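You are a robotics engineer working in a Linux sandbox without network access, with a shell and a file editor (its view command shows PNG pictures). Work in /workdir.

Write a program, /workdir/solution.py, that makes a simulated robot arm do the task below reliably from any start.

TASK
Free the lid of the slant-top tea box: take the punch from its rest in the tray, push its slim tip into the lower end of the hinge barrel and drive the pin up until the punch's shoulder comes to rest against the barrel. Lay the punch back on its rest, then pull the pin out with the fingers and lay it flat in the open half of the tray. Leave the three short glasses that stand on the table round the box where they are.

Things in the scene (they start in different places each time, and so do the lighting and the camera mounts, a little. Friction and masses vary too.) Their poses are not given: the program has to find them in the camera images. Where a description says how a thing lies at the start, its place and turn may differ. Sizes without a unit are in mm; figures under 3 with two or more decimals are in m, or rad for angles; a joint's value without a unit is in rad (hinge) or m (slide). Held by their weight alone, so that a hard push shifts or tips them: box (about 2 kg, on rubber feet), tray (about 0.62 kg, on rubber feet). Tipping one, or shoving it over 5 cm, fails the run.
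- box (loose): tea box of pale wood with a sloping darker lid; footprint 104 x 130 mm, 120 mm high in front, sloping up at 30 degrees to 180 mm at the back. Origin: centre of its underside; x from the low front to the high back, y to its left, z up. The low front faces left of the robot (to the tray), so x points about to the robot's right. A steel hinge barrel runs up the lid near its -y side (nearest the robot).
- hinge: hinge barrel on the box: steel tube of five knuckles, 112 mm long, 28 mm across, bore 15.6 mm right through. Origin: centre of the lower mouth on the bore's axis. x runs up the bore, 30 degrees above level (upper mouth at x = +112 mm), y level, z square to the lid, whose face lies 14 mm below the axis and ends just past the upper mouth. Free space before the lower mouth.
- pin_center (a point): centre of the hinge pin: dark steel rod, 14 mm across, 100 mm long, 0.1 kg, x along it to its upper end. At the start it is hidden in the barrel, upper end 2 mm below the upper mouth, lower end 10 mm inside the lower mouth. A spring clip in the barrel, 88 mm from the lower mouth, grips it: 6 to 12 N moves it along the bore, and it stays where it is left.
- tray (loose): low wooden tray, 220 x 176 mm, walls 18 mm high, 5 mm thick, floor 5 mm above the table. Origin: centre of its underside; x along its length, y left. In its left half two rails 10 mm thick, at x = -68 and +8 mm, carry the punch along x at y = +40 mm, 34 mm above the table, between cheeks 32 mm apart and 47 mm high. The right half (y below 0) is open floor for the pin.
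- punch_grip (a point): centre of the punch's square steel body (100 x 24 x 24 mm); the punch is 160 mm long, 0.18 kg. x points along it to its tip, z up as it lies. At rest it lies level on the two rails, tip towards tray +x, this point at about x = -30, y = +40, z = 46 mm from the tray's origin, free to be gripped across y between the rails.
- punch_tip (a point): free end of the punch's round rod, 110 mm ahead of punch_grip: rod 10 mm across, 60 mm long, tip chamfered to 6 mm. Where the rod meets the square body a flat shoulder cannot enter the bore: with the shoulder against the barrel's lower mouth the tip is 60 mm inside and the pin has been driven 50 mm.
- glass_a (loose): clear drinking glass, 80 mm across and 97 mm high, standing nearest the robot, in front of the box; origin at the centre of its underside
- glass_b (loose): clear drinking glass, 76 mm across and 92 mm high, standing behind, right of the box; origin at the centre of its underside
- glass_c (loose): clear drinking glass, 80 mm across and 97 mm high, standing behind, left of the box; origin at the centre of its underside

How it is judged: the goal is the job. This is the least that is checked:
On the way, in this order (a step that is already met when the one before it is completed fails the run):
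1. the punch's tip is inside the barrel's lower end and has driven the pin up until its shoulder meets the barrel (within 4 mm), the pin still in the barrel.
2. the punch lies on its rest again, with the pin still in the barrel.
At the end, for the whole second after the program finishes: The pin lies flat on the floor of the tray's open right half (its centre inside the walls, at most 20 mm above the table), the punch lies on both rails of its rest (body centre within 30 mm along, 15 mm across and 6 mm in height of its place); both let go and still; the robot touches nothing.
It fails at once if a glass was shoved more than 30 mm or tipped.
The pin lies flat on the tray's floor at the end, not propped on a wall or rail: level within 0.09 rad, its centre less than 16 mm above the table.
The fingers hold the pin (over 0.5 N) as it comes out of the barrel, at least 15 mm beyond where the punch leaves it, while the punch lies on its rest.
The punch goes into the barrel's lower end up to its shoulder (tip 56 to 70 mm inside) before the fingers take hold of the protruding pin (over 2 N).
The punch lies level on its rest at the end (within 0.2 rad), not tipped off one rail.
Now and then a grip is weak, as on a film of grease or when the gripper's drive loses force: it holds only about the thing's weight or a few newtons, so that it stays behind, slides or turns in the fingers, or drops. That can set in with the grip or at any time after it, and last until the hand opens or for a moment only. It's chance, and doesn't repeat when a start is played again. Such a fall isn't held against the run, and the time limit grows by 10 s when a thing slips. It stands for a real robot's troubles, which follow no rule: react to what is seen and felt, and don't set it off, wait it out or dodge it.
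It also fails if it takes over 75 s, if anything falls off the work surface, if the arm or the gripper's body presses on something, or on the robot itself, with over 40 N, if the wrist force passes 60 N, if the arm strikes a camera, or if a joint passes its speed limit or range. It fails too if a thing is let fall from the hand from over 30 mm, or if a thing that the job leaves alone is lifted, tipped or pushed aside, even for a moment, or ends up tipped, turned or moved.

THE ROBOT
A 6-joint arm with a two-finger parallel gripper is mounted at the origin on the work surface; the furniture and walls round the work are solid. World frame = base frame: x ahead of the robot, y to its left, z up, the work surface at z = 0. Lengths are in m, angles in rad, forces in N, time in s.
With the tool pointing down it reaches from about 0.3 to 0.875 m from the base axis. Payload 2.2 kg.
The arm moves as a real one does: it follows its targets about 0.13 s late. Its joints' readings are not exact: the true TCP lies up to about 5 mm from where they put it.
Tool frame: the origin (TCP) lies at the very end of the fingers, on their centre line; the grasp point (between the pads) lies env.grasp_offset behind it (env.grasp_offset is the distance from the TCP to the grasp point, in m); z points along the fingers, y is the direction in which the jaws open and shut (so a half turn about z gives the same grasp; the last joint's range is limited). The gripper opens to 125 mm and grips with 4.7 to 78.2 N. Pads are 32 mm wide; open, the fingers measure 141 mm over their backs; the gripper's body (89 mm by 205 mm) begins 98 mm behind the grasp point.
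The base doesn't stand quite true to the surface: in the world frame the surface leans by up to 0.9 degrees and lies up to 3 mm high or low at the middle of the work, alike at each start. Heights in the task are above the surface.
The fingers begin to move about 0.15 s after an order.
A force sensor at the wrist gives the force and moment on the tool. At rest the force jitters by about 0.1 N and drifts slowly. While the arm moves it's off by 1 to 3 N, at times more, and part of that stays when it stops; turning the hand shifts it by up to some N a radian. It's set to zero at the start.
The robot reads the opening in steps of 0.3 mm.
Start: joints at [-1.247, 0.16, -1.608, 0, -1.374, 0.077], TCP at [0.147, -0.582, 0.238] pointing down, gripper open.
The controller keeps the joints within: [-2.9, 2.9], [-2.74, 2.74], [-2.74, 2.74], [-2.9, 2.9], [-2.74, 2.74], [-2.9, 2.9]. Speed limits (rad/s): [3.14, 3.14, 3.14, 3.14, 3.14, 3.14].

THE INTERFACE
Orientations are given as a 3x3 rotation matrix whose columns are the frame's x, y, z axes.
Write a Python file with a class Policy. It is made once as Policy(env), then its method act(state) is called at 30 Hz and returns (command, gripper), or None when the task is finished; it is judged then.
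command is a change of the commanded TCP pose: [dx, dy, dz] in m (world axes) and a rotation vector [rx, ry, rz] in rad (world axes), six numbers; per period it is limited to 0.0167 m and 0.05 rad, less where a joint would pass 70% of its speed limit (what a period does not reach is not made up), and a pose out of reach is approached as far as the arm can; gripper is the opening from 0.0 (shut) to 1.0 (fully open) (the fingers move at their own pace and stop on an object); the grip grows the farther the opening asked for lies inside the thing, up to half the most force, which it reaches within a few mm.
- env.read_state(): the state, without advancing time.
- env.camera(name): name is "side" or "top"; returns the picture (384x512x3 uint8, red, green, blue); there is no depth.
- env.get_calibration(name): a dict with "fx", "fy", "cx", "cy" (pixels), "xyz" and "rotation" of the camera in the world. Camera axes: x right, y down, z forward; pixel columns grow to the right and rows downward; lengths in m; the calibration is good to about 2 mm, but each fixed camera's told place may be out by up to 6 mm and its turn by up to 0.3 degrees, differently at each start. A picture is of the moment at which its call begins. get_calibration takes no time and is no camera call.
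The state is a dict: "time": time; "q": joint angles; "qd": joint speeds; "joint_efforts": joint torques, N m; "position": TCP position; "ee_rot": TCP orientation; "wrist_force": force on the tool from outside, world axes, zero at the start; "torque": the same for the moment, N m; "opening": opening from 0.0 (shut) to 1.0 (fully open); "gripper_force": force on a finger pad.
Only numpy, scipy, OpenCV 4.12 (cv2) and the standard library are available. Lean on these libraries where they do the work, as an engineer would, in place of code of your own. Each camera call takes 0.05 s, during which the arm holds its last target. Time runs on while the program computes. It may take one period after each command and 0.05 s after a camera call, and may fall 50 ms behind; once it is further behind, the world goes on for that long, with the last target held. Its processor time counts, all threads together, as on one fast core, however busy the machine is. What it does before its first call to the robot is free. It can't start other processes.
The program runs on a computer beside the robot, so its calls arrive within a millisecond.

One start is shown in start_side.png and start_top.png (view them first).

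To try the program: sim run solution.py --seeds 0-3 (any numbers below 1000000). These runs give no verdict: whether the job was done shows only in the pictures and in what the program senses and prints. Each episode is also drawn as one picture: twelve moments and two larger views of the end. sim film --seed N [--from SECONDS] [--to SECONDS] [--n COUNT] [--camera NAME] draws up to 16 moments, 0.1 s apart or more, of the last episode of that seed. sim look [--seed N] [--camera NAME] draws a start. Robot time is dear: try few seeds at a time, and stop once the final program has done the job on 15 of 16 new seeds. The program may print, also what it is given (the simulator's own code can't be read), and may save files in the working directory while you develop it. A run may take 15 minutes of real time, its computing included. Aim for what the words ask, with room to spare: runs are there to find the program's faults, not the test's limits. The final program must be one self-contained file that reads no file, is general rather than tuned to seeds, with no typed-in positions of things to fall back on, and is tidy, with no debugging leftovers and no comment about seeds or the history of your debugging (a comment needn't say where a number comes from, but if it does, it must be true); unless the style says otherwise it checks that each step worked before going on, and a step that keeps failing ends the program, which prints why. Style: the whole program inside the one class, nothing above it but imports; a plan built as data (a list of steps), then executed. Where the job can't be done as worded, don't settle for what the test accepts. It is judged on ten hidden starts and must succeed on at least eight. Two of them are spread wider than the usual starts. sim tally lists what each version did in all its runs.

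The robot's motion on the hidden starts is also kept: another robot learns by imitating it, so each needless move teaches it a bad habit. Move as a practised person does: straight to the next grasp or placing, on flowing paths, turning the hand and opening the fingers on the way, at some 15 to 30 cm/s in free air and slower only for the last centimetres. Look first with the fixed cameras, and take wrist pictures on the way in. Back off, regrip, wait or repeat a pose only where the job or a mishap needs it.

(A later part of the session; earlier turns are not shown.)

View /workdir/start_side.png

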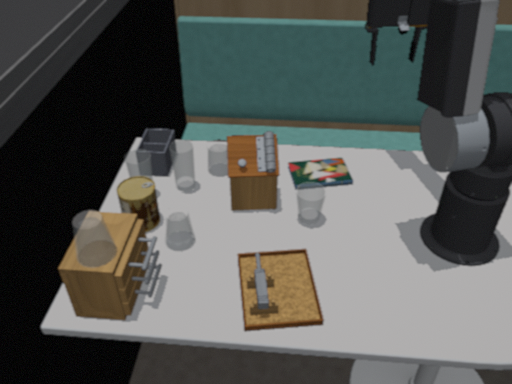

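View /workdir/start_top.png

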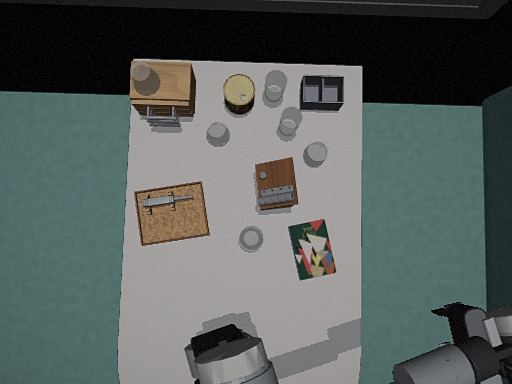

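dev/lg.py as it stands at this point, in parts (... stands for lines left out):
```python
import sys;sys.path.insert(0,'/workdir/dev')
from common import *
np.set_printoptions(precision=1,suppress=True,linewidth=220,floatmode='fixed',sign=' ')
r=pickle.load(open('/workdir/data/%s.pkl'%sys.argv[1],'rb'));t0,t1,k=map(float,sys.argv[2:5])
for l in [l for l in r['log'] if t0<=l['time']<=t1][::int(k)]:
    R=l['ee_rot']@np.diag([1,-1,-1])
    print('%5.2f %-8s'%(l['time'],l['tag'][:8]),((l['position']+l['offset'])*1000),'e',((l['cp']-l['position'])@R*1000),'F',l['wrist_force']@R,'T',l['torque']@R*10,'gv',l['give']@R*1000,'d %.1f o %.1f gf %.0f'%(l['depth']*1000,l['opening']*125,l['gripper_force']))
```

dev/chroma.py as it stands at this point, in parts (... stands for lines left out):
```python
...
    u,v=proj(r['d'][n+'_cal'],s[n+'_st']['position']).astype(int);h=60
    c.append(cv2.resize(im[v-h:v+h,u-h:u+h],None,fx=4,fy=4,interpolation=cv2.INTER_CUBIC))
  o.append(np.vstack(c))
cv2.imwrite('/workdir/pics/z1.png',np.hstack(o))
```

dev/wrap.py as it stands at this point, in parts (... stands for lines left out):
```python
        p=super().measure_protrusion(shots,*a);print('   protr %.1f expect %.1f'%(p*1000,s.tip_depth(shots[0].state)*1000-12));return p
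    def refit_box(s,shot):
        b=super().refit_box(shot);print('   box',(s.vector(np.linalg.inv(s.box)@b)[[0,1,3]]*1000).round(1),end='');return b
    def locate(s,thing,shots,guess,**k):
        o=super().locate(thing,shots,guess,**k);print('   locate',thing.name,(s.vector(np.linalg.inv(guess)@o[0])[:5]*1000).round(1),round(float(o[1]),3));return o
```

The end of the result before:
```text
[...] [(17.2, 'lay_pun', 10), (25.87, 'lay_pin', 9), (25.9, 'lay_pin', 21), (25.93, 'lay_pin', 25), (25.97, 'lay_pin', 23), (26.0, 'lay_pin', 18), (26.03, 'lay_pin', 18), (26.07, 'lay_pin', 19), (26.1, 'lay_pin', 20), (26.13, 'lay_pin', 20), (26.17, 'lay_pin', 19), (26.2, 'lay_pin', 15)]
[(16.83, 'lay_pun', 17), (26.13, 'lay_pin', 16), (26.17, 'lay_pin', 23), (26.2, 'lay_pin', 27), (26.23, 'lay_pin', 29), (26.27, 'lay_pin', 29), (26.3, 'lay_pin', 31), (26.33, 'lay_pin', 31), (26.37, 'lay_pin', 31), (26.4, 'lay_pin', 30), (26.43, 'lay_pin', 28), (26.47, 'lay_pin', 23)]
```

```bash
cd /workdir; cat > dev/so.py <<'E'
import sys;sys.path.insert(0,'/workdir/dev')
from off import *
def overlay(p,s,Vs,at,Z=10,h=30):
    im=cv2.resize((255*(s.image[:,:,::-1]/255)**.8).astype(np.uint8),None,fx=Z,fy=Z,interpolation=cv2.INTER_CUBIC)
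    for V in Vs: cv2.polylines(im,[cv2.convexHull(np.round((proj(p.cameras[s.name],V)+.5)*Z-.5).astype(np.int32))],True,(0,255,0),1)
    u,v=(Z*proj(p.cameras[s.name],at)).astype(int);k=h*Z
    return cv2.copyMakeBorder(im,k,k,k,k,0)[v:v+2*k,u:u+2*k]
if __name__=='__main__':
  o=[]
  for n in sys.argv[1:]:
    p,r=replay(n);S=[NS(**s) for s in r['shots'] if s['tag'].startswith('line')][:2];p.offset=S[0].offset;p.registered=True;p.register_hand(S);p.register_hand(S)
    P=p.hand(S[0].state)@S[0].in_hand;print(n,p.offset*1000,p.vector(np.linalg.inv(p.hinge)@P@p.pose(.11))*1000)
    Q,sc=p.locate(p.PUNCH,S,P,x=.004,y=.004,z=.004,yaw=.03);print(p.vector(np.linalg.inv(P)@Q)*1000,sc)
    Vs=[v for v,_ in p.tray_parts(p.tray,P)[1:]+p.box_parts(p.box)[1:]]+[p.apply(p.hand(S[0].state),v) for v in p.hand_parts(S[0].state)]
    o.append(np.vstack([overlay(p,S[0],Vs,(P@p.pose(.07))[:3,3],12,35),overlay(p,S[1],Vs,(P@p.pose(.02))[:3,3],12,35)]))
  cv2.imwrite('pics/z1.png',np.hstack(o))
E
OMP_NUM_THREADS=1 python3 dev/so.py b4 b5 b6
```

View /workdir/pics/z1.png

```text
b4 [-4.5 -6.6 -5. ] [-7.6 -0.2 -1.1 -0.9 -1.1 -2.2]
[  0.5  -1.    2.5 -15.    0.   -0. ] 0.12860196828842163
b5 [-2.6 -5.8 -3.7] [-7.4 -0.6  0.4 -0.5 -1.  -1.9]
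[ -2.  -2.   1. -30.   0.  -0.] 0.0912921093404293
b6 [-0.8 -3.7 -4.6] [-7.9 -1.1 -0.5 -0.5 -0.8 -1.6]
[  0.5  -0.5  -1.  -15.    0.   -0. ] 0.10440858080983162
```

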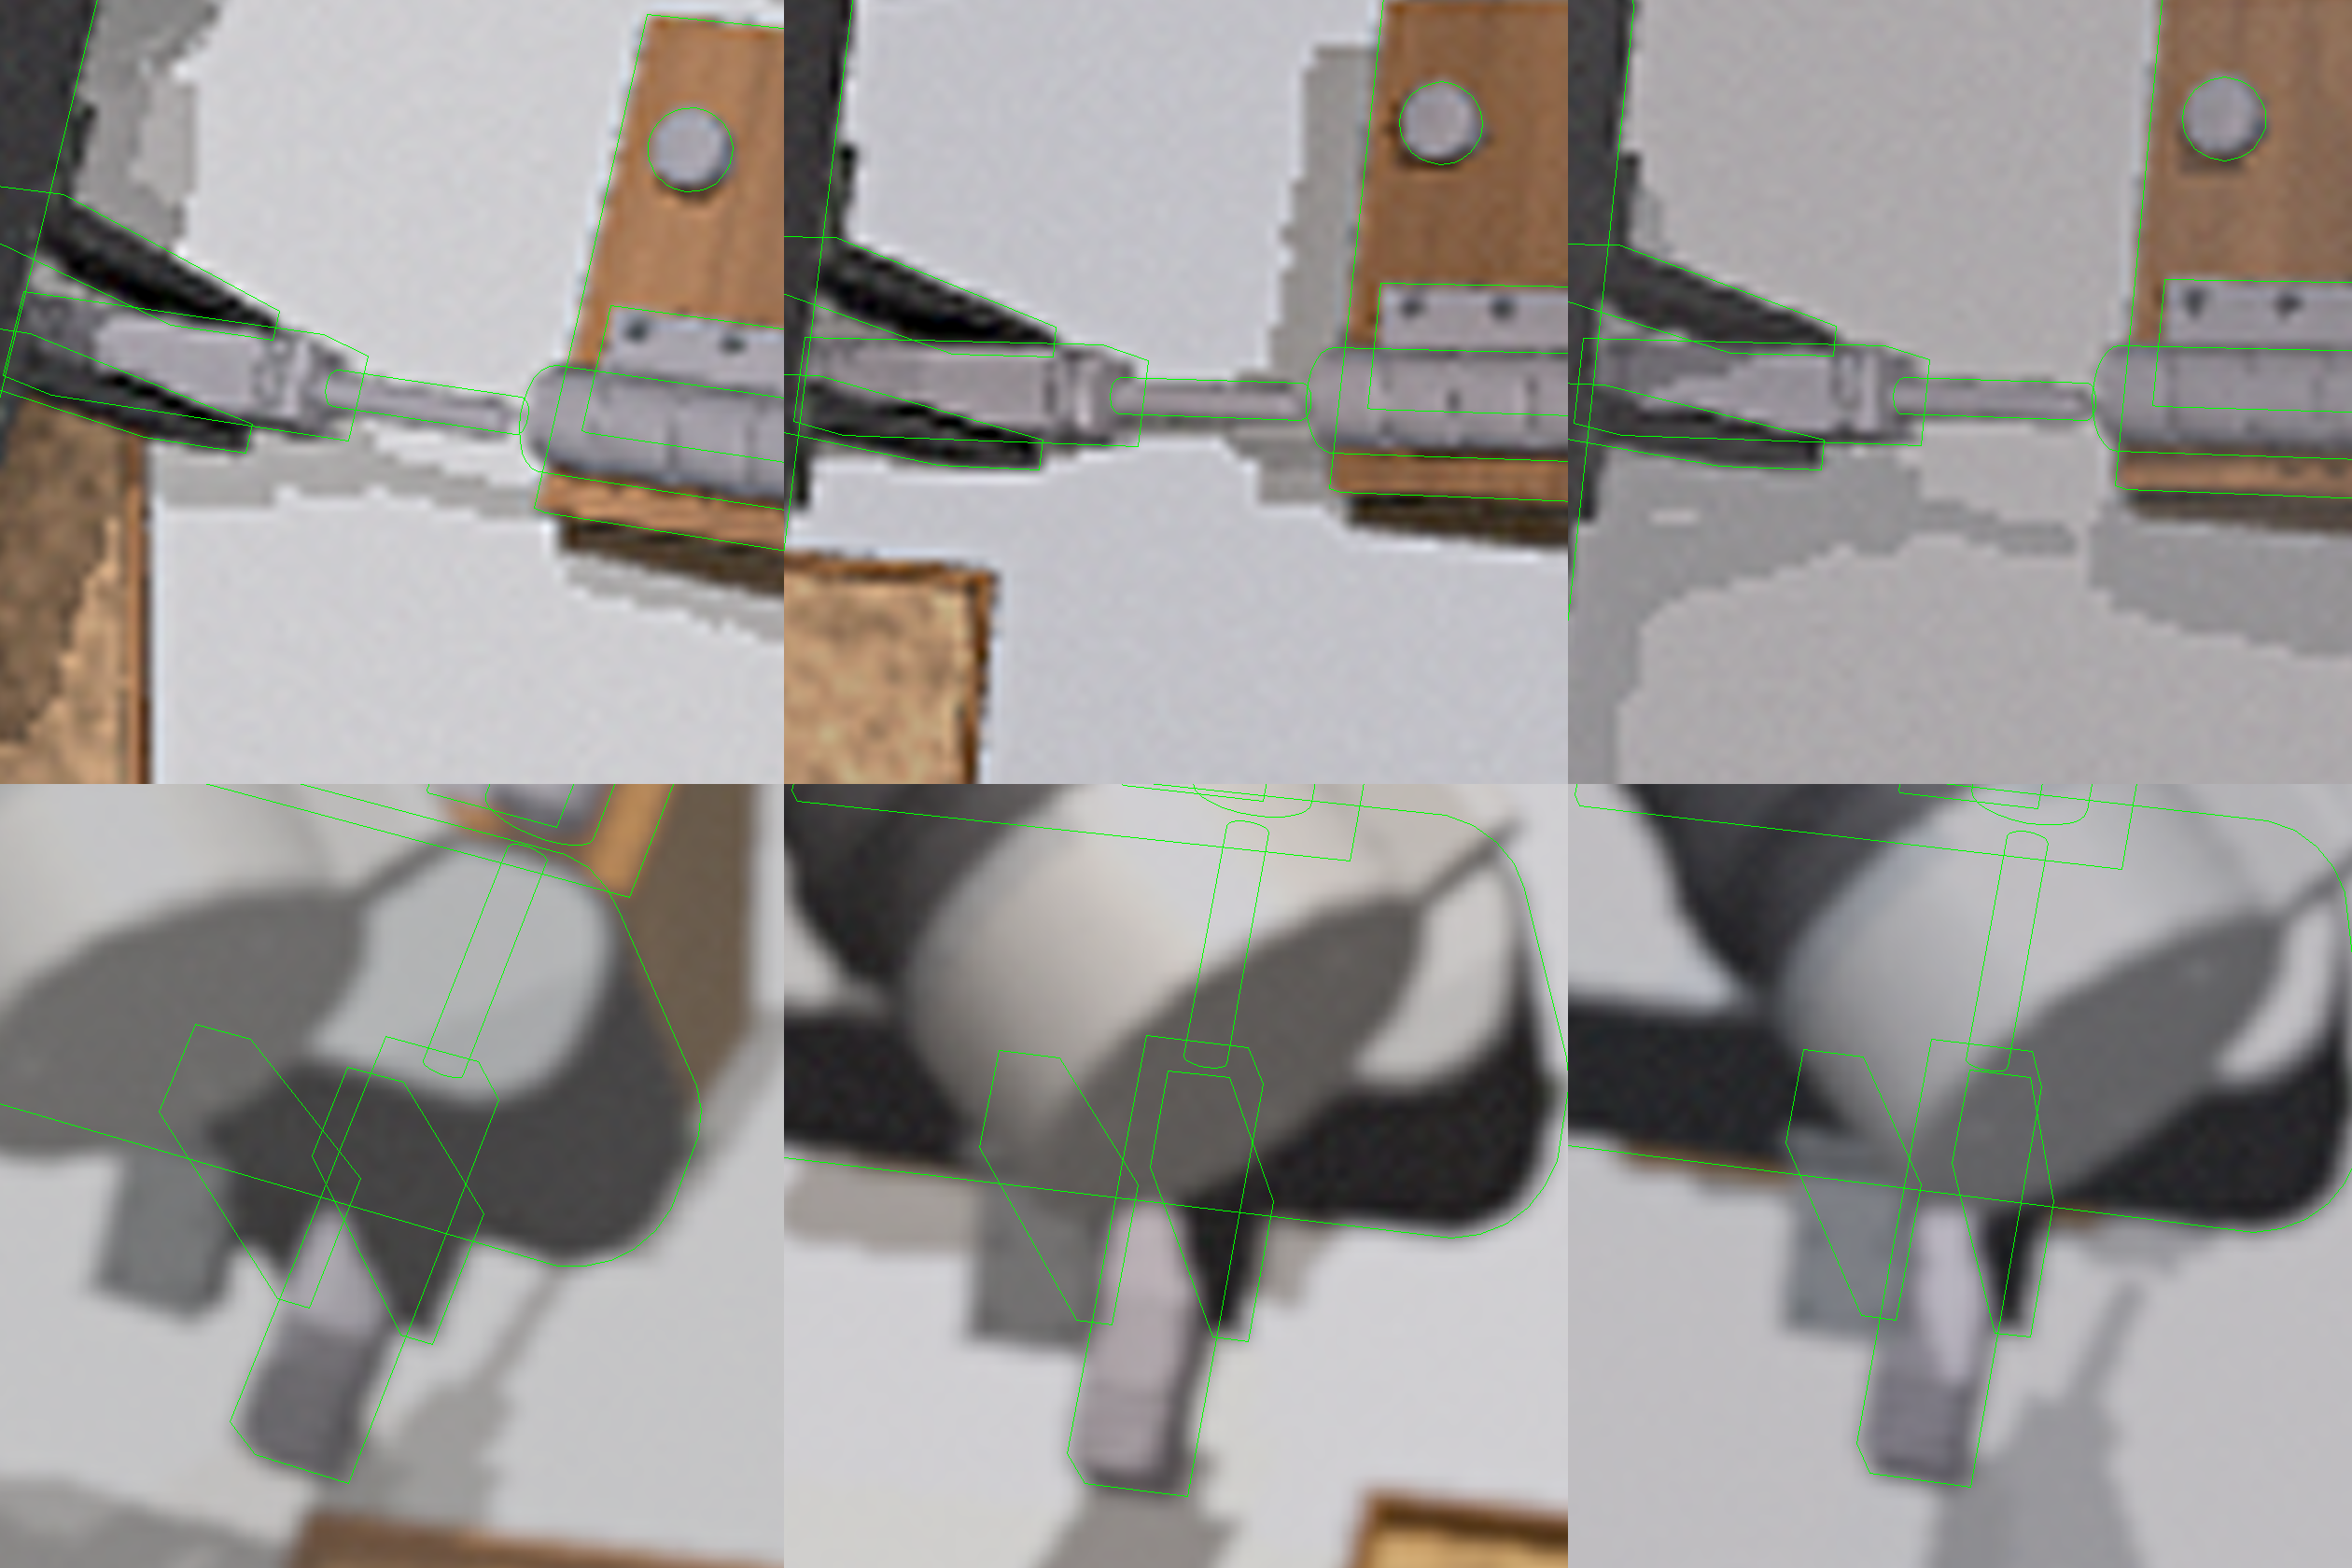

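```bash
cd /workdir; cat > dev/hand2.py <<'E'
import sys;sys.path.insert(0,'/workdir/dev')
from off import *
from fit import jac,rv
H0=dict(by=.1015,bx=.0276,r=.0219,z0=.132,fw=.016,fw1=.011,ft=.008,ft1=.0135,tip=.004,x0=0.,y0=0.,gap=0.,bt=0.,bs=0.)
def parts(p,h,st):
    c=p.rod([0],h['r'])[:,1:];ring=c+np.sign(c)*[h['bx']-h['r'],h['by']-h['r']]+[h['x0'],h['y0']]
    o=[np.vstack([np.c_[ring,np.full(24,z)] for z in(h['z0'],.224)])];i=p.opening(st)/2+h['gap']
    for s in(-1,1): o.append(np.vstack([p.cuboid((-h['fw'],h['fw']),(s*i,s*(i+h['ft'])),[h['tip']]),p.cuboid((-h['fw1'],h['fw1']),(s*i,s*(i+h['ft1'])),[.104])]))
    return o
def pix(p,h,s,e):
    return p.project(p.cameras[s.name],np.vstack(parts(p,h,s.state))@(s.state['ee_rot']@p.FLIP@rv(e[3:])).T+s.state['position']+e[:3])
G=[]
for n in sys.argv[1:]:
    p,r=replay(n)
    for tag in('take','line','pull'):
        S=[NS(**s) for s in r['shots'] if s['tag'].startswith(tag)][:2]
        if len(S)<2: continue
        for s in S: s.L=p.smooth(cv2.LUT(cv2.cvtColor(s.image,cv2.COLOR_RGB2GRAY),p.linear_light),s.name)
        p.offset=np.zeros(3);p.registered=False;p.register_hand(S)
        G.append(dict(n=n,tag=tag,p=p,S=S,e=np.r_[p.offset,0,0,0]))
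keys=list(H0);v0=np.array([H0[k] for k in keys]);v=v0.copy();gs=np.array([.0001 if k in('tip',) else 1 if k in('bt','bs') else .003 for k in keys]);SG=np.r_[[.02]*3,[.03]*3]
for r in(2.5,2,1.5,1.5,1.5,1.5):
    A=np.diag(gs**-2);b=(v-v0)/gs**2;h=dict(zip(keys,v));K=[]
    for g in G:
        p=g['p'];E=[]
        for s in g['S']:
            P=parts(p,h,s.state);local=np.vstack(P);e=p.find_edges(-s.L,pix(p,h,s,g['e']),[(a,True) for a in P],r,.008)
            pt=local[e['a']]+e['t'][:,None]*(local[e['b']]-local[e['a']]);i,o=(p.sample(s.L,e['at']+k*e['normal']) for k in(-1.5,1.5))
            E.append(e[(i<.06)&(o>2*i)&(pt[:,2]<.212)&~((e['a']<48)&(abs(pt[:,1])<p.opening(s.state)/2+.04))])
        def f(y):
            hh=dict(zip(keys,y[6:]));o=[]
            for s,e in zip(g['S'],E):
                uv=pix(p,hh,s,y[:6]);o.append(((uv[e['a']]+e['t'][:,None]*(uv[e['b']]-uv[e['a']])-e['at'])*e['normal']).sum(1)+hh['b'+s.name[0]])
            return np.concatenate(o)
        e,J=jac(f,np.r_[g['e'],v]);g['m']=np.median(abs(e));g['N']=[len(x) for x in E]
        w=1/(1+(e/(r/3))**2)/.5**2;H=J.T@(J*w[:,None]);gr=J.T@(w*e);H[:6,:6]+=np.diag(SG**-2);gr[:6]+=g['e']/SG**2*np.r_[0,0,0,1,1,1]
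        Hi=np.linalg.inv(H[:6,:6]);g['sd']=np.sqrt(np.diag(Hi));k=H[6:,:6]@Hi;A+=H[6:,6:]-k@H[:6,6:];b+=gr[6:]-k@gr[:6];K.append((Hi,H[:6,6:],gr[:6]))
    dv=-np.linalg.solve(A,b);v+=dv
    for g,(Hi,B,gg) in zip(G,K): g['e']=g['e']-Hi@(gg+B@dv)
print({k:(round(float(a)*1000,1),round(float(s)*1000,1)) for k,a,s in zip(keys,v,np.sqrt(np.diag(np.linalg.inv(A))))})
for t in('take','line','pull'):
    for g in G:
        if g['tag']==t: print(g['n'],t,g['e']*1000,g['sd']*1000,round(g['m'],2),g['N'])
E
OMP_NUM_THREADS=1 python3 dev/hand2.py a0 a1 a2 a3 b4 b5 b6 b7
```

```text
{'by': (101.2, 0.3), 'bx': (27.0, 0.4), 'r': (22.4, 0.4), 'z0': (134.3, 0.5), 'fw': (15.8, 0.3), 'fw1': (11.7, 0.5), 'ft': (7.2, 0.6), 'ft1': (12.6, 0.7), 'tip': (4.0, 0.1), 'x0': (0.1, 0.4), 'y0': (0.1, 0.1), 'gap': (0.3, 0.3), 'bt': (199.1, 121.4), 'bs': (29.1, 145.6)}
a0 take [ -1.3  -4.3  -8.1  -2.6 -11.3 -16.9] [0.2 0.5 0.4 1.8 3.7 3.1] 0.15 [37, 146]
a1 take [ -3.6  -3.9  -8.5  -4.9 -10.5 -22.1] [0.2 0.7 0.5 1.6 5.  3.5] 0.18 [30, 152]
a2 take [  3.9  -2.4  -7.3   1.4  -8.4 -17.1] [0.2 0.6 0.5 1.7 4.5 3.5] 0.21 [38, 136]
a3 take [ -0.2  -8.   -9.4  -2.4 -15.3 -13. ] [0.2 0.6 0.4 1.8 4.7 3.7] 0.17 [34, 154]
b4 take [ -4.9  -5.5  -7.9  -5.3  -7.5 -14.1] [0.2 0.7 0.5 1.9 5.  3.6] 0.17 [35, 114]
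b5 take [ -2.8  -6.2  -7.6  -1.2 -19.2 -13.3] [0.2 0.8 0.5 1.6 5.9 3.6] 0.19 [29, 154]
b6 take [ -0.   -3.9  -8.7  -2.6 -14.4 -16.8] [0.2 0.6 0.4 1.7 4.6 3.3] 0.18 [43, 153]
b7 take [ -0.3  -4.7  -7.9   2.6 -15.5  -9.9] [0.2 0.7 0.4 1.9 4.9 3.3] 0.19 [38, 136]
a0 line [-1.7 -6.4 -7.5 -2.3 -3.5 -9.9] [0.3 0.5 0.5 2.2 3.8 3.1] 0.2 [103, 62]
a1 line [-3.7 -4.7 -7.4 -2.7  5.4 -9.3] [ 0.3  1.3  0.8  2.4 10.1  3. ] 0.16 [101, 50]
a2 line [  4.   -3.1  -6.9  -0.1   5.5 -12.6] [0.3 0.5 0.5 2.3 4.2 2.9] 0.16 [107, 63]
a3 line [ -0.8  -8.5  -8.3  -0.2   7.1 -10.5] [ 0.3  1.6  1.   2.5 12.4  3.5] 0.16 [91, 52]
b4 line [ -4.9  -7.   -7.5  -3.2   1.7 -12.5] [0.3 0.5 0.5 2.3 4.1 3.2] 0.17 [104, 43]
b5 line [ -3.2  -6.8  -6.   -5.1  -1.5 -14.2] [0.3 0.7 0.5 2.2 5.6 2.9] 0.18 [104, 60]
b6 line [ -0.8  -4.7  -6.9   0.4  -2.1 -16.1] [0.3 0.8 0.6 2.1 6.3 3. ] 0.13 [103, 58]
a0 pull [ -2.5  -5.3  -6.9  -9.1  -3.3 -14. ] [0.2 0.4 0.4 1.7 3.  2.7] 0.21 [94, 111]
a1 pull [ -4.   -4.   -7.2  -5.9   1.3 -13.3] [0.2 0.6 0.5 1.8 4.8 2.9] 0.21 [92, 104]
a2 pull [  3.2  -2.9  -6.6  -0.2  -0.2 -15. ] [0.2 0.5 0.4 1.6 3.4 2.9] 0.21 [100, 105]
a3 pull [ -1.5  -8.3  -6.4  -6.8  -3.8 -16.2] [0.2 0.6 0.5 1.8 4.5 3. ] 0.21 [87, 115]
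b5 pull [ -3.2  -5.7  -6.1  -2.3  -3.1 -16.1] [0.2 0.5 0.4 1.7 3.7 3. ] 0.25 [102, 101]
b6 pull [ -1.8  -4.6  -6.2  -3.3  -8.2 -14.9] [0.2 0.5 0.4 1.7 3.9 3. ] 0.24 [99, 99]
```

```bash
cd /workdir; cp solution.py dev/v1.py; python3 - <<'E'
s=open('solution.py').read()
def between(a,b,new):
    global s
    i=s.index(a);j=s.index(b,i);s=s[:i]+new+s[j:]
def rep(a,b):
    global s
    assert s.count(a)==1,(a,s.count(a));s=s.replace(a,b)

between('    BARREL = 0.112','    # ------------------------------------------------------------------ running the plan','''    BARREL = 0.112
    PIN_DEPTH = 0.010  # the tip meets the pin this far into the bore
    PIN_SUNK = 0.002  # and the pin's upper end starts this far inside
    SHOULDER_DEPTH = 0.060
    STANDOFF = 0.012
    TIP = 0.110
    FLOOR = 0.005
    CRUISE = 0.245  # fingertips at this height clear the box

    # Sections along x as (from, to, half width, is square); `grip` is the TCP's usual place on it.
    PUNCH = SimpleNamespace(name="punch", width=0.024, grip=(0.004, 0.0, -0.014),
                            sections=((-0.05, 0.05, 0.0115, True), (0.05, 0.109, 0.005, False)))
    PIN = SimpleNamespace(name="pin", width=0.014, grip=(0.025, 0.0, -0.008),
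                          sections=((-0.05, 0.05, 0.007, False),))

    def __init__(self, env):
        self.env = env
        # When a step fails, the plan is taken up again at the step named in `retry`.
        self.plan = [
            dict(name="survey the scene", do=self.survey, retry="survey the scene"),
            dict(name="take the punch", do=self.take_punch, retry="take the punch"),
            dict(name="line up with the bore", do=self.line_up, retry="take the punch"),
            dict(name="drive the pin", do=self.drive_pin, retry="take the punch"),
            dict(name="lay the punch back", do=self.lay_punch, retry="lay the punch back"),
            dict(name="pull the pin", do=self.pull_pin, retry="pull the pin"),
            dict(name="lay the pin down", do=self.lay_pin, retry="lay the pin down"),
        ]
        # The lean of the surface and the hinge's place on the box were measured from pictures.
        self.table = self.pose(0, 0, -0.0045, pitch=-0.005, roll=0.004)
        self.hinge_on_box = self.pose(-0.0588, -0.0461, 0.1445, pitch=-np.pi / 6)
        self.rest_on_tray = self.pose(-0.030, 0.040, 0.046)
        self.bed_on_tray = self.pose(-0.010, -0.042, 0.012)
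        self.linear_light = ((np.arange(256) / 255) ** 2.2).astype(np.float32)

        self.state = env.read_state()
        self.offset = np.zeros(4)  # the hand as seen less the hand as read: x, y, z, yaw
        self.offset_used = np.zeros(4)
        self.offset_at_tray = None
        self.home = self.hand()
        self.target = self.hand()
        self.velocity = np.zeros(3)
        self.give = np.zeros(3)  # added to the target to yield to contact forces
        self.goals = deque([self.hand()] * 5, maxlen=5)
        self.recent = deque([self.state], maxlen=8)
        self.gap = self.STROKE

        self.held = None
        self.in_hand = np.eye(4)  # the held thing in the hand frame
        self.slipped = False
        self.punch = None  # where the punch lies, while that is known
        self.protrusion = -self.PIN_SUNK  # of the pin from the upper mouth, while that is known
        self.misses = 0
        self.program = self.execute()

''')
rep('self.forces.append(state["wrist_force"])','self.recent.append(state)')
between('    def take_punch(self):','    def hand_at_depth(self, depth):','''    def take_punch(self):
        """Takes the punch from its rest; after a mishap it is first put back there."""
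        if self.held and not self.slipped:
            return
        if self.punch is None:
            yield from self.lay_punch()
        yield from self.pick(self.PUNCH, self.punch @ self.pose(*self.PUNCH.grip), self.punch)
        self.offset_at_tray = self.offset

    def line_up(self):
        ready = self.hand_at_depth(-self.STANDOFF)
        if not self.near(self.target, ready, 0.01):
            yield from self.move([(self.raised(self.target, 0.05), 0.18), (self.porch(), self.FAST), (ready, 0.1)],
                                 lambda _: self.check_firm())
        yield from self.wait(0.1)
        shots = self.shoot(*self.CAMERAS)
        self.register_hand(shots)
        self.follow_box(self.refit_box(shots[0]))
        if self.check_grip(shots):
            raise self.Mishap("the punch has slipped in the fingers")

    def drive_pin(self):
        try:
            yield from self.push_to_shoulder()
        except self.Mishap:
            if self.held:
                self.stop()
                yield from self.move([(self.hand_at_depth(-self.STANDOFF), 0.06)])
            raise

    def push_to_shoulder(self):
        axis, level = self.hinge[:3, :2].T
        fresh = self.protrusion < 0
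        next_look = self.PIN_DEPTH + self.PIN_SUNK + self.protrusion + 0.012
        force, torque = self.felt("wrist_force", 3), self.felt("torque", 3)

        def watch(_):
            nonlocal fresh, next_look, force
            self.check_firm()
            depth = self.tip_depth()
            # The moment shows a push on the tip with far less noise than the force does.
            push = (torque - self.state["torque"]) @ -level / 0.23
            if depth < -0.002:
                force = self.felt("wrist_force", 6)
            if depth < self.PIN_DEPTH - 0.005 and push > 2.2:
                self.misses += 1
                self.slipped = self.misses > 1
                raise self.Mishap("the tip met the barrel instead of the bore")
            if fresh and push > 1.5 and abs(depth - self.PIN_DEPTH) < 0.004:
                fresh = False  # meeting the pin tells the true depth
                self.in_hand = self.in_hand @ self.pose(self.PIN_DEPTH - depth)
                self.give += (depth - self.PIN_DEPTH) * axis
            self.yield_to(self.felt("wrist_force", 3) - force, axis)
            if next_look < depth < self.SHOULDER_DEPTH - 0.010:
                next_look = depth + 0.018
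                self.check_drive()
            if push > 18:
                self.slipped = True
                raise self.Mishap("the pin does not yield")

        for _ in range(3):
            yield from self.move([(self.hand_at_depth(self.SHOULDER_DEPTH + 0.0015), self.PUSH)], watch)
            yield from self.wait(0.15)
            lag = self.check_drive()
            if self.protrusion > self.SHOULDER_DEPTH - self.PIN_DEPTH - self.PIN_SUNK - 0.003:
                return
            self.in_hand = self.in_hand @ self.pose(-np.clip(lag - 0.0015, 0, 0.008))
        self.slipped = True
        raise self.Mishap("the shoulder does not reach the barrel")

    def check_drive(self):
        """Checks that the pin moves with the hand and the box does not; returns the pin's lag."""
        shot, = self.shoot("top")
        box = self.refit_box(shot)
        if self.vector(np.linalg.inv(self.box) @ box)[0] > 0.006:
            self.slipped = True
            raise self.Mishap("the box moves instead of the pin")
        self.protrusion = self.measure_protrusion([shot], box)
        lag = self.tip_depth(shot.state) - self.PIN_DEPTH - self.PIN_SUNK - self.protrusion
        if lag > 0.009:
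            self.slipped = True
            self.in_hand = self.in_hand @ self.pose(-lag)
            raise self.Mishap("the punch slides in the fingers")
        return lag

    def lay_punch(self):
        """Brings the punch to its rest, from the hand or from wherever it fell, and lets go."""
        if self.held is None:
            lying = yield from self.find_punch()
            if self.on_rest(lying):
                self.punch = lying
                return
            yield from self.pick(self.PUNCH, self.choose_grasp(self.PUNCH, lying), lying)
        yield from self.place(self.rest)
        self.punch = self.see_on_rest(self.shoot(*self.CAMERAS))
        if self.punch is None:
            raise self.Mishap("the punch does not lie on its rest")

    def pull_pin(self):
        if self.held and self.slipped:
            yield from self.release()
        if self.held is None:
            if self.protrusion is None:
                yield from self.move([(self.target @ self.pose(z=0.05), self.FAST)])
                self.protrusion = self.measure_protrusion(self.shoot(*self.CAMERAS), self.box)
                if self.protrusion < 0.02:
                    return  # it came out and fell; the next step fetches it
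            pin, self.protrusion = self.pin_in_barrel(self.protrusion, self.hinge), None
            grasp = self.pin_in_barrel(0.048, self.hinge) @ self.pose(*self.PIN.grip)
            yield from self.pick(self.PIN, grasp, pin)
        tare = self.felt("wrist_force", 2)

        def watch(left):
            if left > 0.022:  # while the barrel still holds the pin, it can be gripped anew
                self.check_firm()
            load = self.felt("wrist_force", 3) - tare
            self.yield_to(load, self.hinge[:3, 0])
            if np.linalg.norm(load) > 20:
                self.stop()
                self.slipped = True
                raise self.Mishap("the pin is stuck")

        for _ in range(3):
            clear = self.pin_in_barrel(0.109, self.hinge)
            clear[:3, :3] = (self.target @ self.in_hand)[:3, :3]
            yield from self.move([(clear @ np.linalg.inv(self.in_hand), 0.07)], watch)
            self.check_grip(self.shoot(*self.CAMERAS))
            lower_end = np.linalg.inv(self.hinge) @ self.target @ self.in_hand @ self.pose(-0.05)
            if lower_end[0, 3] > self.BARREL + 0.003:
                return
        raise self.Mishap("the pin does not come out")

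    def lay_pin(self):
        if self.held is None:
            lying = yield from self.search(self.PIN)
            if self.in_bed(lying):
                return
            yield from self.pick(self.PIN, self.choose_grasp(self.PIN, lying), lying)
        yield from self.place(self.bed)
        yield from self.move([(self.raised(self.target, 0.08), self.FAST)])
        before = self.bed
        for _ in range(10):
            pin, score = self.locate(self.PIN, self.shoot(*self.CAMERAS), self.bed, x=0.048, y=0.044, yaw=0.25)
            if score < 0.12 or not self.in_bed(pin):
                break
            if abs((np.linalg.inv(before) @ pin)[1, 3]) < (0.004 if before is self.bed else 0.001):
                return
            before = pin
            yield from self.wait(0.4)
        raise self.Mishap("the pin does not lie still in the open half of the tray")

    # ------------------------------------------------------------------ picking and placing

    def pick(self, thing, grasp, lying):
        """Goes to the grasp, locating the hand on the way in, and closes the fingers."""
        shots = []

        def watch(left):
            if left < 0.07 and len(shots) < 2:
                shots.extend(self.shoot(self.CAMERAS[len(shots)]))
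                if len(shots) == 2:
                    self.register_hand(shots)
            return left < 0.03 and self.state["wrist_force"] @ grasp[:3, 2] > 7

        self.gap = thing.width + 0.024
        away = self.vector(np.linalg.inv(grasp) @ self.target)
        if np.hypot(*away[:2]) < 0.03 and abs(away[3]) < 0.3 and away[2] < 0.03:
            path = [(grasp, 0.08)]
            shots = [None, None]
        elif np.hypot(*away[:2]) < 0.08 and abs(away[3]) < 0.3 and away[2] > 0.03:
            path = [(grasp @ self.pose(z=0.04), 0.15), (grasp, self.SLOW)]
        else:
            path = [(self.target @ self.pose(z=0.09), self.FAST)] if self.target[2, 3] < 0.15 else []
            path += self.route(path[0][0] if path else self.target, grasp @ self.pose(z=0.09))
            path += [(grasp @ self.pose(z=0.02), 0.12), (grasp, self.SLOW)]
        if (yield from self.move(path, watch)):
            self.stop(0.0015)
        self.gap = 0.0
        for _ in range(20):
            yield
            if self.state["gripper_force"] > 25 or self.opening() < thing.width - 0.006:
                break
        if thing is self.PUNCH:
            self.punch = None
        if abs(self.opening() - thing.width) > 0.005:
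            self.gap = thing.width + 0.024
            yield from self.wait(0.4)
            raise self.Mishap(f"the fingers did not close on the {thing.name}")
        # The jaws centre the thing and turn it square to themselves.
        relative = np.linalg.inv(self.hand()) @ lying
        x, _, z = relative[:3, 3]
        ahead, _, up = relative[:3, 0] * (np.sign(relative[0, 0]) if thing is self.PIN else 1)
        self.in_hand = self.pose(x, 0, z, np.pi * (ahead < 0), -np.arcsin(up))
        self.held, self.slipped = thing, False
        yield

    def place(self, spot):
        """Carries the held thing to the spot, sets it down by touch and lets go."""
        self.offset = self.offset_at_tray
        down = spot @ np.linalg.inv(self.in_hand)
        if self.held is self.PUNCH:  # keep the fingers between the rails
            along = self.vector(np.linalg.inv(spot) @ down)[0]
            down = spot @ self.pose(np.clip(np.clip(along, -0.012, 0.012) - along, -0.009, 0.009)) \\
                @ np.linalg.inv(self.in_hand)
        down = self.clear_of(down, self.FLOOR + 0.001)
        path = []
        if np.linalg.norm((down - self.target)[:2, 3]) > 0.02:
            path = self.way_out()
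            path += self.route(path[-1][0] if path else self.target, self.raised(down, 0.07))
            path += [(self.raised(down, 0.02), 0.1)]
        tare = None

        def touches(left):
            nonlocal tare
            if tare is None or left > 0.1:
                tare = self.felt("wrist_force", 8)
            return (self.state["wrist_force"] - tare)[2] > (5 if left < 0.01 else 8)

        def resists(_):
            load = self.state["wrist_force"] - tare
            self.yield_to(load, spot[:3, 2])
            return load[2] > 20

        if (yield from self.move(path + [(down, 0.03)], touches)):
            self.stop()
            if (self.target - down)[2, 3] > 0.004:  # it has turned in the fingers: press it level
                yield from self.move([(self.raised(self.target, (down - self.target)[2, 3]), 0.025)], resists)
            self.stop(0.0007)
        yield from self.release()

    def release(self):
        self.gap, self.held = self.held.width + 0.016, None
        yield from self.wait(0.3)

    def way_out(self):
        """The start of a carry: away from the barrel if the thing is at it, else up."""
        height = self.target[2, 3]
        if self.held is self.PUNCH and height > 0.05 and self.near(self.target, self.hinge, 0.15) \\
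                and abs((np.linalg.inv(self.hinge) @ self.target)[1, 3]) < 0.012:
            back = self.tip_depth() + self.STANDOFF
            if back < 0.005:
                return [(self.raised(self.target, 0.03), 0.15)]
            shift = self.pose(*(-back * self.hinge[:3, 0]))
            return [(shift @ self.target, 0.12), (self.porch(), self.FAST)]
        return [(self.raised(self.target, 0.08), 0.15)] if height < 0.2 else []

    def route(self, start, end):
        """Waypoints from start to end that pass over the box and the glasses."""
        shares = np.linspace(0, 1, 41)
        line = self.vector(start) + shares[:, None] * (self.vector(end) - self.vector(start))
        x, y, _ = np.abs(self.apply(np.linalg.inv(self.box), line[:, :3])).T
        over = (x < 0.11) & (y < 0.13) & (line[:, 2] < self.CRUISE)
        path = []
        if over.any():
            for via in line[over][[0, -1]]:
                via[2] = self.CRUISE + 0.015
                path.append((self.pose(*via), self.FAST))
        return path + [(end, self.FAST)]

    def choose_grasp(self, thing, lying):
        """The most upright grasp on a fallen thing that keeps the hand off the box and the tray."""
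        parts = self.hand_parts(dict(opening=(thing.width + 0.024) / self.STROKE))
        shares = np.linspace(0, 1, 7)[:, None, None]
        hand = np.vstack([(shares * part[:len(part) // 2] + (1 - shares) * part[len(part) // 2:]).reshape(-1, 3)
                          for part in parts] + [self.cuboid((-0.03, 0.03), np.linspace(-0.1, 0.1, 9), (0.115, 0.17))])
        solids = [(self.box, (0, 0, 0.1), (0.066, 0.078, 0.115))]
        solids += [(self.tray, (x, 0, 0.01), (0.005, 0.09, 0.01)) for x in (-0.1075, 0.1075)]
        solids += [(self.tray, (0, y, 0.01), (0.112, 0.005, 0.01)) for y in (-0.0855, 0.0855)]
        solids += [(self.tray, (x, 0.04, 0.025), (0.008, 0.038, 0.025)) for x in (-0.068, 0.008)]
        if thing is self.PIN:
            solids.append((self.rest, (0.03, 0, 0), (0.083, 0.015, 0.015)))
        support = self.support(lying[:3, 3])
        leans = (0, -0.25, 0.25, -0.5, 0.5)
        best = (np.inf, None)
        for turn, shift, pitch, roll in itertools.product((0, np.pi), (0, -0.016, 0.016, -0.032, 0.032), leans,
                                                          leans if thing is self.PIN else leans[:1]):
            grasp = lying @ self.pose(shift, 0, 0, turn, pitch, roll) @ self.pose(z=thing.grip[2])
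            grasp = self.clear_of(grasp, support + 0.002)
            x, y, _, yaw, _, _ = self.vector(grasp)
            if abs(np.arctan2(y, x) - yaw) > 2.6:  # the last joint's range
                continue
            cost = 10 * abs(shift) + abs(pitch) + abs(roll) + (0.3 if yaw > 0 else 0)
            for frame, centre, half in solids:
                inside = np.min(half - np.abs(self.apply(np.linalg.inv(frame) @ grasp, hand) - centre), axis=1)
                cost += 400 * max(inside.max(), 0)
            if cost < best[0]:
                best = (cost, grasp)
        return best[1]

    def clear_of(self, hand, height):
        """The hand pose, raised if need be to keep the fingertips this high above the table."""
        tips = self.cuboid((-0.016, 0.016), (-0.02, 0.02), [0])
        lowest = self.apply(np.linalg.inv(self.table) @ hand, tips)[:, 2].min()
        return self.raised(hand, max(0.0, height - lowest))

    def support(self, points):
        """The height of the floor under the points: the tray's or the table's."""
        inside = np.abs(self.apply(np.linalg.inv(self.tray), points)[..., :2]) < [0.105, 0.083]
        return self.FLOOR * inside.all(axis=-1)

    def porch(self):
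        """Where the hand passes between the tray and the bore, the punch's heel clear of the rest."""
        return self.raised(self.hand_at_depth(-0.035), 0.028)

''')
between('    def pin_in_barrel(','    def on_rest(','''    def pin_in_barrel(self, protrusion, hinge):
        return hinge @ self.pose(self.BARREL + protrusion - 0.05)

''')
rep("x < 0.016 and y < 0.008 and z < 0.005 and yaw < 0.15 and pitch < 0.08","x < 0.014 and y < 0.007 and z < 0.005 and yaw < 0.12 and pitch < 0.08")
rep("< [0.105, 0.042, 0.006]","< [0.107, 0.042, 0.004]")
between('        self.offset_used += np.clip','        self.goals.append(goal)','''        self.offset_used += np.clip(self.offset - self.offset_used, -0.001, 0.001)
        goal = self.target @ self.pose(yaw=-self.offset_used[3])
        goal[:3, 3] += self.give - self.offset_used[:3]
        step = self.difference(goal, self.goals[-1])
        if np.linalg.norm(self.difference(goal, self.goals[0])) < 0.009:
            step += 0.08 * self.difference(self.goals[1], self.hand(offset=np.zeros(4)))
''')
between('    def stop(self):','    def opening(self','''    def stop(self, lift=0.0):
        """Holds the hand where it is, or a little higher, rather than where it was heading."""
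        self.target[:3, 3] = self.hand()[:3, 3] - self.give + [0, 0, lift]
        self.velocity = np.zeros(3)

    def yield_to(self, load, axis):
        """Gives way to the part of the load that is square to the axis."""
        across = load - (load @ axis) * axis
        size = np.linalg.norm(across)
        if size > 1.2:
            self.give += across / size * min(0.0001 * (size - 1.2), 0.0008)

    def check_hold(self):
        if self.held and self.opening() < self.held.width - 0.006:
            thing, self.held = self.held, None
            self.gap = thing.width + 0.024
            raise self.Mishap(f"the {thing.name} has left the fingers")

    def check_firm(self):
        if all(state["gripper_force"] < 20 for state in self.recent):
            self.slipped = True
            raise self.Mishap(f"the grip on the {self.held.name} has gone slack")

    def hand(self, state=None, offset=None):
        state = state or self.state
        offset = self.offset if offset is None else offset
        hand = np.eye(4)
        hand[:3, :3] = state["ee_rot"] @ self.FLIP
        hand[:3, 3] = state["position"] + offset[:3]
        return hand @ self.pose(yaw=offset[3])

''')
between('    def force(self, samples):','    # ------------------------------------------------------------------ seeing the box','''    def felt(self, key, samples):
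        return np.mean([state[key] for state in list(self.recent)[-samples:]], axis=0)

''')
between('        corner = self.rod([0], 0.0219)','    def wood_maps','''        corner = self.rod([0], 0.0224)[:, 1:]
        ring = corner + np.sign(corner) * [0.005, 0.0792]
        parts = [np.vstack([np.c_[ring, np.full(len(ring), z)] for z in (0.1315, 0.222)])]
        inner = self.opening(state) / 2
        for side in (-1, 1):
            parts.append(np.vstack([
                self.cuboid((-0.0162, 0.0162), (side * inner, side * (inner + 0.0079)), [0.0015]),
                self.cuboid((-0.012, 0.012), (side * inner, side * (inner + 0.0133)), [0.102])]))
        return parts

''')
rep('''        self.backdrop = {}
''','''        self.backdrop, self.first_look = {}, self.features(shots[0].image, 1.0)
''')
rep('''        self.box, self.hinge = box, box @ self.hinge_on_box
''','''        self.box, self.hinge = box, box @ self.hinge_on_box

    def follow_box(self, box):
        if not self.near(box @ self.hinge_on_box, self.hinge, 0.0015):
            self.set_box(box)
''')
between('''        def pixels(x):
            return [self.project(self.cameras[shot.name], self.apply(self.hand(shot.state), local) + x)''','''            found = []''','''        def pixels(x):
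            return [self.project(self.cameras[shot.name], self.apply(self.hand(shot.state, x), local))
                    for shot, _, local, _ in views]

        first = not self.offset.any()
        spread = np.array([0.008, 0.008, 0.008, 0.03] if first else [0.0015, 0.0015, 0.0015, 0.008])
        x = self.offset
        for reach in (6, 4, 2.5, 1.5, 1.5) if first else (2.5, 1.5, 1.5):
''')
between('            spread = np.full(3, 0.0015','    def find_edges','''            x, _ = self.improve(pixels, found, x, self.offset, spread, reach)
        self.offset = x

''')
between('    def check_grip(self, shots):','    def match(self','''    def check_grip(self, shots):
        """Looks for the held thing in the fingers; if it has moved, notes where to and returns True."""
        hand = self.hand(shots[0].state)
        for shot in shots:  # the hand may have moved between the pictures
            shot.carried = self.hand(shot.state) @ np.linalg.inv(hand)
        covers = [self.box_parts(self.box)[-1][0]]
        guess, pivot = hand @ self.in_hand, np.linalg.inv(self.in_hand)[0, 3]
        _, kept = self.locate(self.held, shots, guess, covers, pivot, x=0.002, z=0.002, pitch=0.02)
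        pose, best = self.locate(self.held, shots, guess, covers, pivot, x=0.04, z=0.008, pitch=1.3)
        if best > kept + 0.03:
            self.in_hand, self.slipped = np.linalg.inv(hand) @ pose, True
        return self.slipped

    def measure_protrusion(self, shots, box):
        lengths = np.arange(-self.PIN_SUNK, 0.100, 0.0005)
        poses = np.array([self.pin_in_barrel(length, box @ self.hinge_on_box) for length in lengths])
        return lengths[np.argmax(self.match(self.PIN, poses, shots, 0.8, [self.box_parts(box)[-1][0]]))]

    def see_on_rest(self, shots):
        """The punch's pose if it lies on both rails, else None."""
        punch, score = self.locate(self.PUNCH, shots, self.rest, x=0.032, y=0.005, yaw=0.06)
        _, askew = self.locate(self.PUNCH, shots, punch, x=0.008, z=0.012, pitch=0.32)
        return punch if score > max(0.1, askew - 0.04) and self.on_rest(punch) else None

    def find_punch(self):
        """Finds the punch after it left the fingers: on its rest, hanging in the bore or fallen."""
        yield from self.wait(0.3)
        shots = self.shoot(*self.CAMERAS)
        punch = self.see_on_rest(shots)
        if punch is None:
            punch = yield from self.search(self.PUNCH)
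        return punch

    def search(self, thing):
        """Takes the arm out of view and finds the thing among what has changed since the start."""
        if not self.near(self.target, self.home, 0.01):
            up = self.raised(self.target, max(0.03, 0.2 - self.target[2, 3]))
            yield from self.move([(up, self.FAST)] + self.route(up, self.home))
            yield from self.wait(0.2)
        before = None
        for _ in range(8):
            pose, score = self.scan(thing, self.shoot(*self.CAMERAS))
            if score < 0.08:
                raise self.Mishap(f"the {thing.name} is nowhere to be seen")
            if thing is self.PUNCH or before is not None and self.near(pose, before, 0.003):
                return pose
            before = pose
            yield
        raise self.Mishap(f"the {thing.name} keeps rolling")

    def scan(self, thing, shots):
        """The best pose of the thing at the places where the top picture has changed, and its score."""
        camera, covers = self.cameras["top"], [v for v, _ in self.box_parts(self.box)]
        change = np.linalg.norm(self.features(shots[0].image, 1.0) - self.first_look, axis=-1)
        change = cv2.blur(np.minimum(change, 0.2), (5, 5)) * (1 - self.mask("top", covers, 0))
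        v, u = 2 * np.array(np.nonzero(change[::2, ::2] > 0.06))
        rays = np.c_[(u - camera["cx"]) / camera["fx"], (v - camera["cy"]) / camera["fy"], np.ones(len(u))] \\
            @ camera["rotation"].T
        places = camera["xyz"] + rays * (thing.width / 2 - camera["xyz"][2]) / rays[:, 2:]
        reachable = (np.abs(np.hypot(*places[:, :2].T) - 0.58) < 0.3) & (np.abs(places[:, 1]) < 0.45) \\
            & (places[:, 0] > 0.2)
        places = places[reachable][np.argsort(-change[v, u][reachable])[:500]]
        found = [(None, -1.0)]
        if thing is self.PUNCH:
            hanging = self.hinge @ self.pose(0.036 - self.TIP)
            found.append(self.locate(thing, shots, hanging, covers[-1:], 0.075, x=0.024, y=0.004, pitch=0.32))
        yaws = np.arange(-np.pi, np.pi if thing is self.PUNCH else 0, 0.13)
        trials = np.array([(*place, yaw, 0) for place in places for yaw in yaws]).reshape(-1, 5)
        scores = np.concatenate([np.zeros(0)] + [self.match(thing, self.poses(trials[i:i + 5000]), shots[:1], 1.5, covers)
                                                 for i in range(0, len(trials), 5000)])
        for _ in range(3 if len(trials) else 0):
            x, y, _, yaw, _ = trials[np.argmax(scores)]
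            scores[(np.hypot(*(trials[:, :2] - [x, y]).T) < 0.012) & (np.cos(trials[:, 3] - yaw) > 0.9)] = -1
            flat = self.pose(x, y, 0, yaw)
            flat[2, 3] = self.apply(self.table, flat[:3, 3])[2] + self.support(flat[:3, 3]) + thing.width / 2
            flat, score = self.locate(thing, shots, flat, covers, x=0.016, y=0.008, yaw=0.13)
            propped, gain = self.locate(thing, shots, self.raised(flat, 0.016), covers,
                                        x=0.012, y=0.004, z=0.02, yaw=0.06, pitch=0.4)
            found += [(flat, score), (propped, gain - 0.03)]
        return max(found, key=lambda item: item[1])

    def locate(self, thing, shots, guess, covers=(), pivot=0.0, **spans):
        """The best matching pose, and its score, within the spans (x, y, z, yaw, pitch) of the guess.

        The turns are about the point of the thing's axis at `pivot`.
        """
        span = np.array([spans.get(key, 0.0) for key in ("x", "y", "z", "yaw", "pitch")])
        step = np.array([0.004, 0.004, 0.004, 0.06, 0.08])
        frame, back = guess @ self.pose(pivot), self.pose(-pivot)
        best = np.zeros(5)
        axes = [s * np.arange(-n, n + 1) for n, s in zip(np.floor(span / step + 1e-6), step)]
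        for blur in (1.5, 0.8, 0.8, 0.8):
            trials = np.clip(best + np.array(list(itertools.product(*axes))), -span, span)
            scores = self.match(thing, frame @ self.poses(trials) @ back, shots, blur, covers)
            best = trials[np.argmax(scores)]
            step = step / 2
            axes = [(0, -s, s) if limit else (0,) for limit, s in zip(span, step)]
        return frame @ self.pose(*best) @ back, scores.max()

''')
rep('''            frames = (camera["rotation"].T @ poses[:, :3, :3]).astype(np.float32)
            centres = ((poses[:, :3, 3] - camera["xyz"])''','''            seen = shot.carried @ poses
            frames = (camera["rotation"].T @ seen[:, :3, :3]).astype(np.float32)
            centres = ((seen[:, :3, 3] - camera["xyz"])''')
rep('''            cache = vars(shot).setdefault("cache", {})
            if blur not in cache:
                cache[blur] = self.gradients(shot.image, blur)
''','''            if blur not in shot.slopes:
                shot.slopes[blur] = self.gradients(shot.image, blur)
''')
rep("(cache[blur], self","(shot.slopes[blur], self")
rep('''image=self.env.camera(name))
                for name in names]''','''image=self.env.camera(name),
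                                slopes={}, carried=np.eye(4)) for name in names]''')
between('''    @staticmethod
    def gradients(''','''        return cv2.merge(''','''    @staticmethod
    def features(image, blur):
        """Log brightness and log warmth, in which a shadow does not alter the size of an edge."""
        logs = cv2.log(cv2.GaussianBlur(image.astype(np.float32), (0, 0), blur) + 15)
        return cv2.transform(logs, np.float32([[1 / 3, 1 / 3, 1 / 3], [0.8, 0, -0.8]]))

    def gradients(self, image, blur):
        features = self.features(image, blur)
''')
open('solution.py','w').write(s)
w=open('dev/wrap.py').read()
w=w.replace("def locate(s,thing,shots,guess,**k):\n        o=super().locate(thing,shots,guess,**k);print('   locate',thing.name,","def locate(s,thing,shots,guess,*a,**k):\n        o=super().locate(thing,shots,guess,*a,**k);print('   locate',thing.name,''.join(k),")
open('dev/wrap.py','w').write(w)
w=open('dev/lg.py').read().replace("l['offset'])","l['offset'][:3])");open('dev/lg.py','w').write(w)
E
cat >> dev/off.py <<'E'
def mk(s): return NS(**s,slopes={},carried=np.eye(4))
E
OMP_NUM_THREADS=1 python3 - <<'E'
import sys;sys.path.insert(0,'/workdir/dev')
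from off import *
for n in 'a0 a1 a2 a3 b4 b5 b6'.split():
    p,r=replay(n);o=[]
    for tag in('take','line','pull'):
        S=[mk(s) for s in r['shots'] if s['tag'].startswith(tag)][:2]
        if len(S)==2: p.register_hand(S);o.append(p.offset*1000)
        if tag=='take':
            l=[l for l in r['log'] if l['held']][0];p.in_hand=np.linalg.inv(p.hand(l))@p.punch;v=p.vector(p.in_hand);p.in_hand=p.pose(v[0],0,v[2],0,v[4]);p.held=p.PUNCH;off=p.offset
        if tag=='line':
            t=time.process_time();res=p.check_grip(S);t=time.process_time()-t
            l=[l for l in r['log'] if l['tag']=='drive_pin' and l['depth']>.007][0]
            o+=['tip',p.vector(np.linalg.inv(p.hinge)@p.hand(l)@p.in_hand@p.pose(.11))[:3]*1000-[l['depth']*1000,0,0],res,round(t,2)]
    l=[l for l in r['log'] if l['tag']=='lay_pin_down' and l['wrist_force'][2]>4]
    if l: o.append((np.linalg.inv(p.table)@p.hand(l[0],off))[2,3]*1000)
    print(n,*o)
E
```

```text
a0 [ -0.8  -3.5  -5.4 -14.5] [ -0.9  -4.8  -4.8 -13.8] tip [ 0.  -1.4 -0.2] False 0.16 [ -1.   -4.2  -4.4 -14.4] 4.820926850289054
a1 [ -3.   -2.9  -5.7 -16.9] [ -3.6  -4.2  -4.6 -13. ] tip [ 0.1 -1.4 -0.2] False 0.16 [ -3.8  -3.1  -4.4 -12.4] 4.960462154802316
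a2 [  4.   -1.5  -4.5 -17.6] [  4.   -2.6  -3.8 -15.6] tip [-0.3 -1.4 -0.6] False 0.15 [  3.5  -1.8  -3.9 -15.7] 5.862961634849867
a3 [ -0.1  -6.4  -6.6 -10.9] [ -0.8  -8.2  -5.2 -11.2] tip [-0.5 -1.3 -0.2] False 0.11 [ -0.9  -7.2  -4.3 -13.5] 4.01439331302283
b4 [ -4.5  -4.7  -4.9 -10.3] [ -4.3  -6.   -4.8 -11.7] tip [-0.2 -0.6 -0.5] False 0.12
b5 [ -2.5  -4.2  -5.4 -10.2] [ -2.4  -5.6  -3.7 -12.2] tip [ 0.1 -1.2  0.2] False 0.15 [ -2.7  -4.5  -3.6 -14. ] 4.752944640898675
b6 [ -0.1  -2.   -5.6 -14.3] [ -0.7  -3.4  -4.5 -15.7] tip [ 0.3 -1.7  0.1] False 0.11 [ -1.2  -2.7  -4.1 -15.3] 4.800965037342111
```

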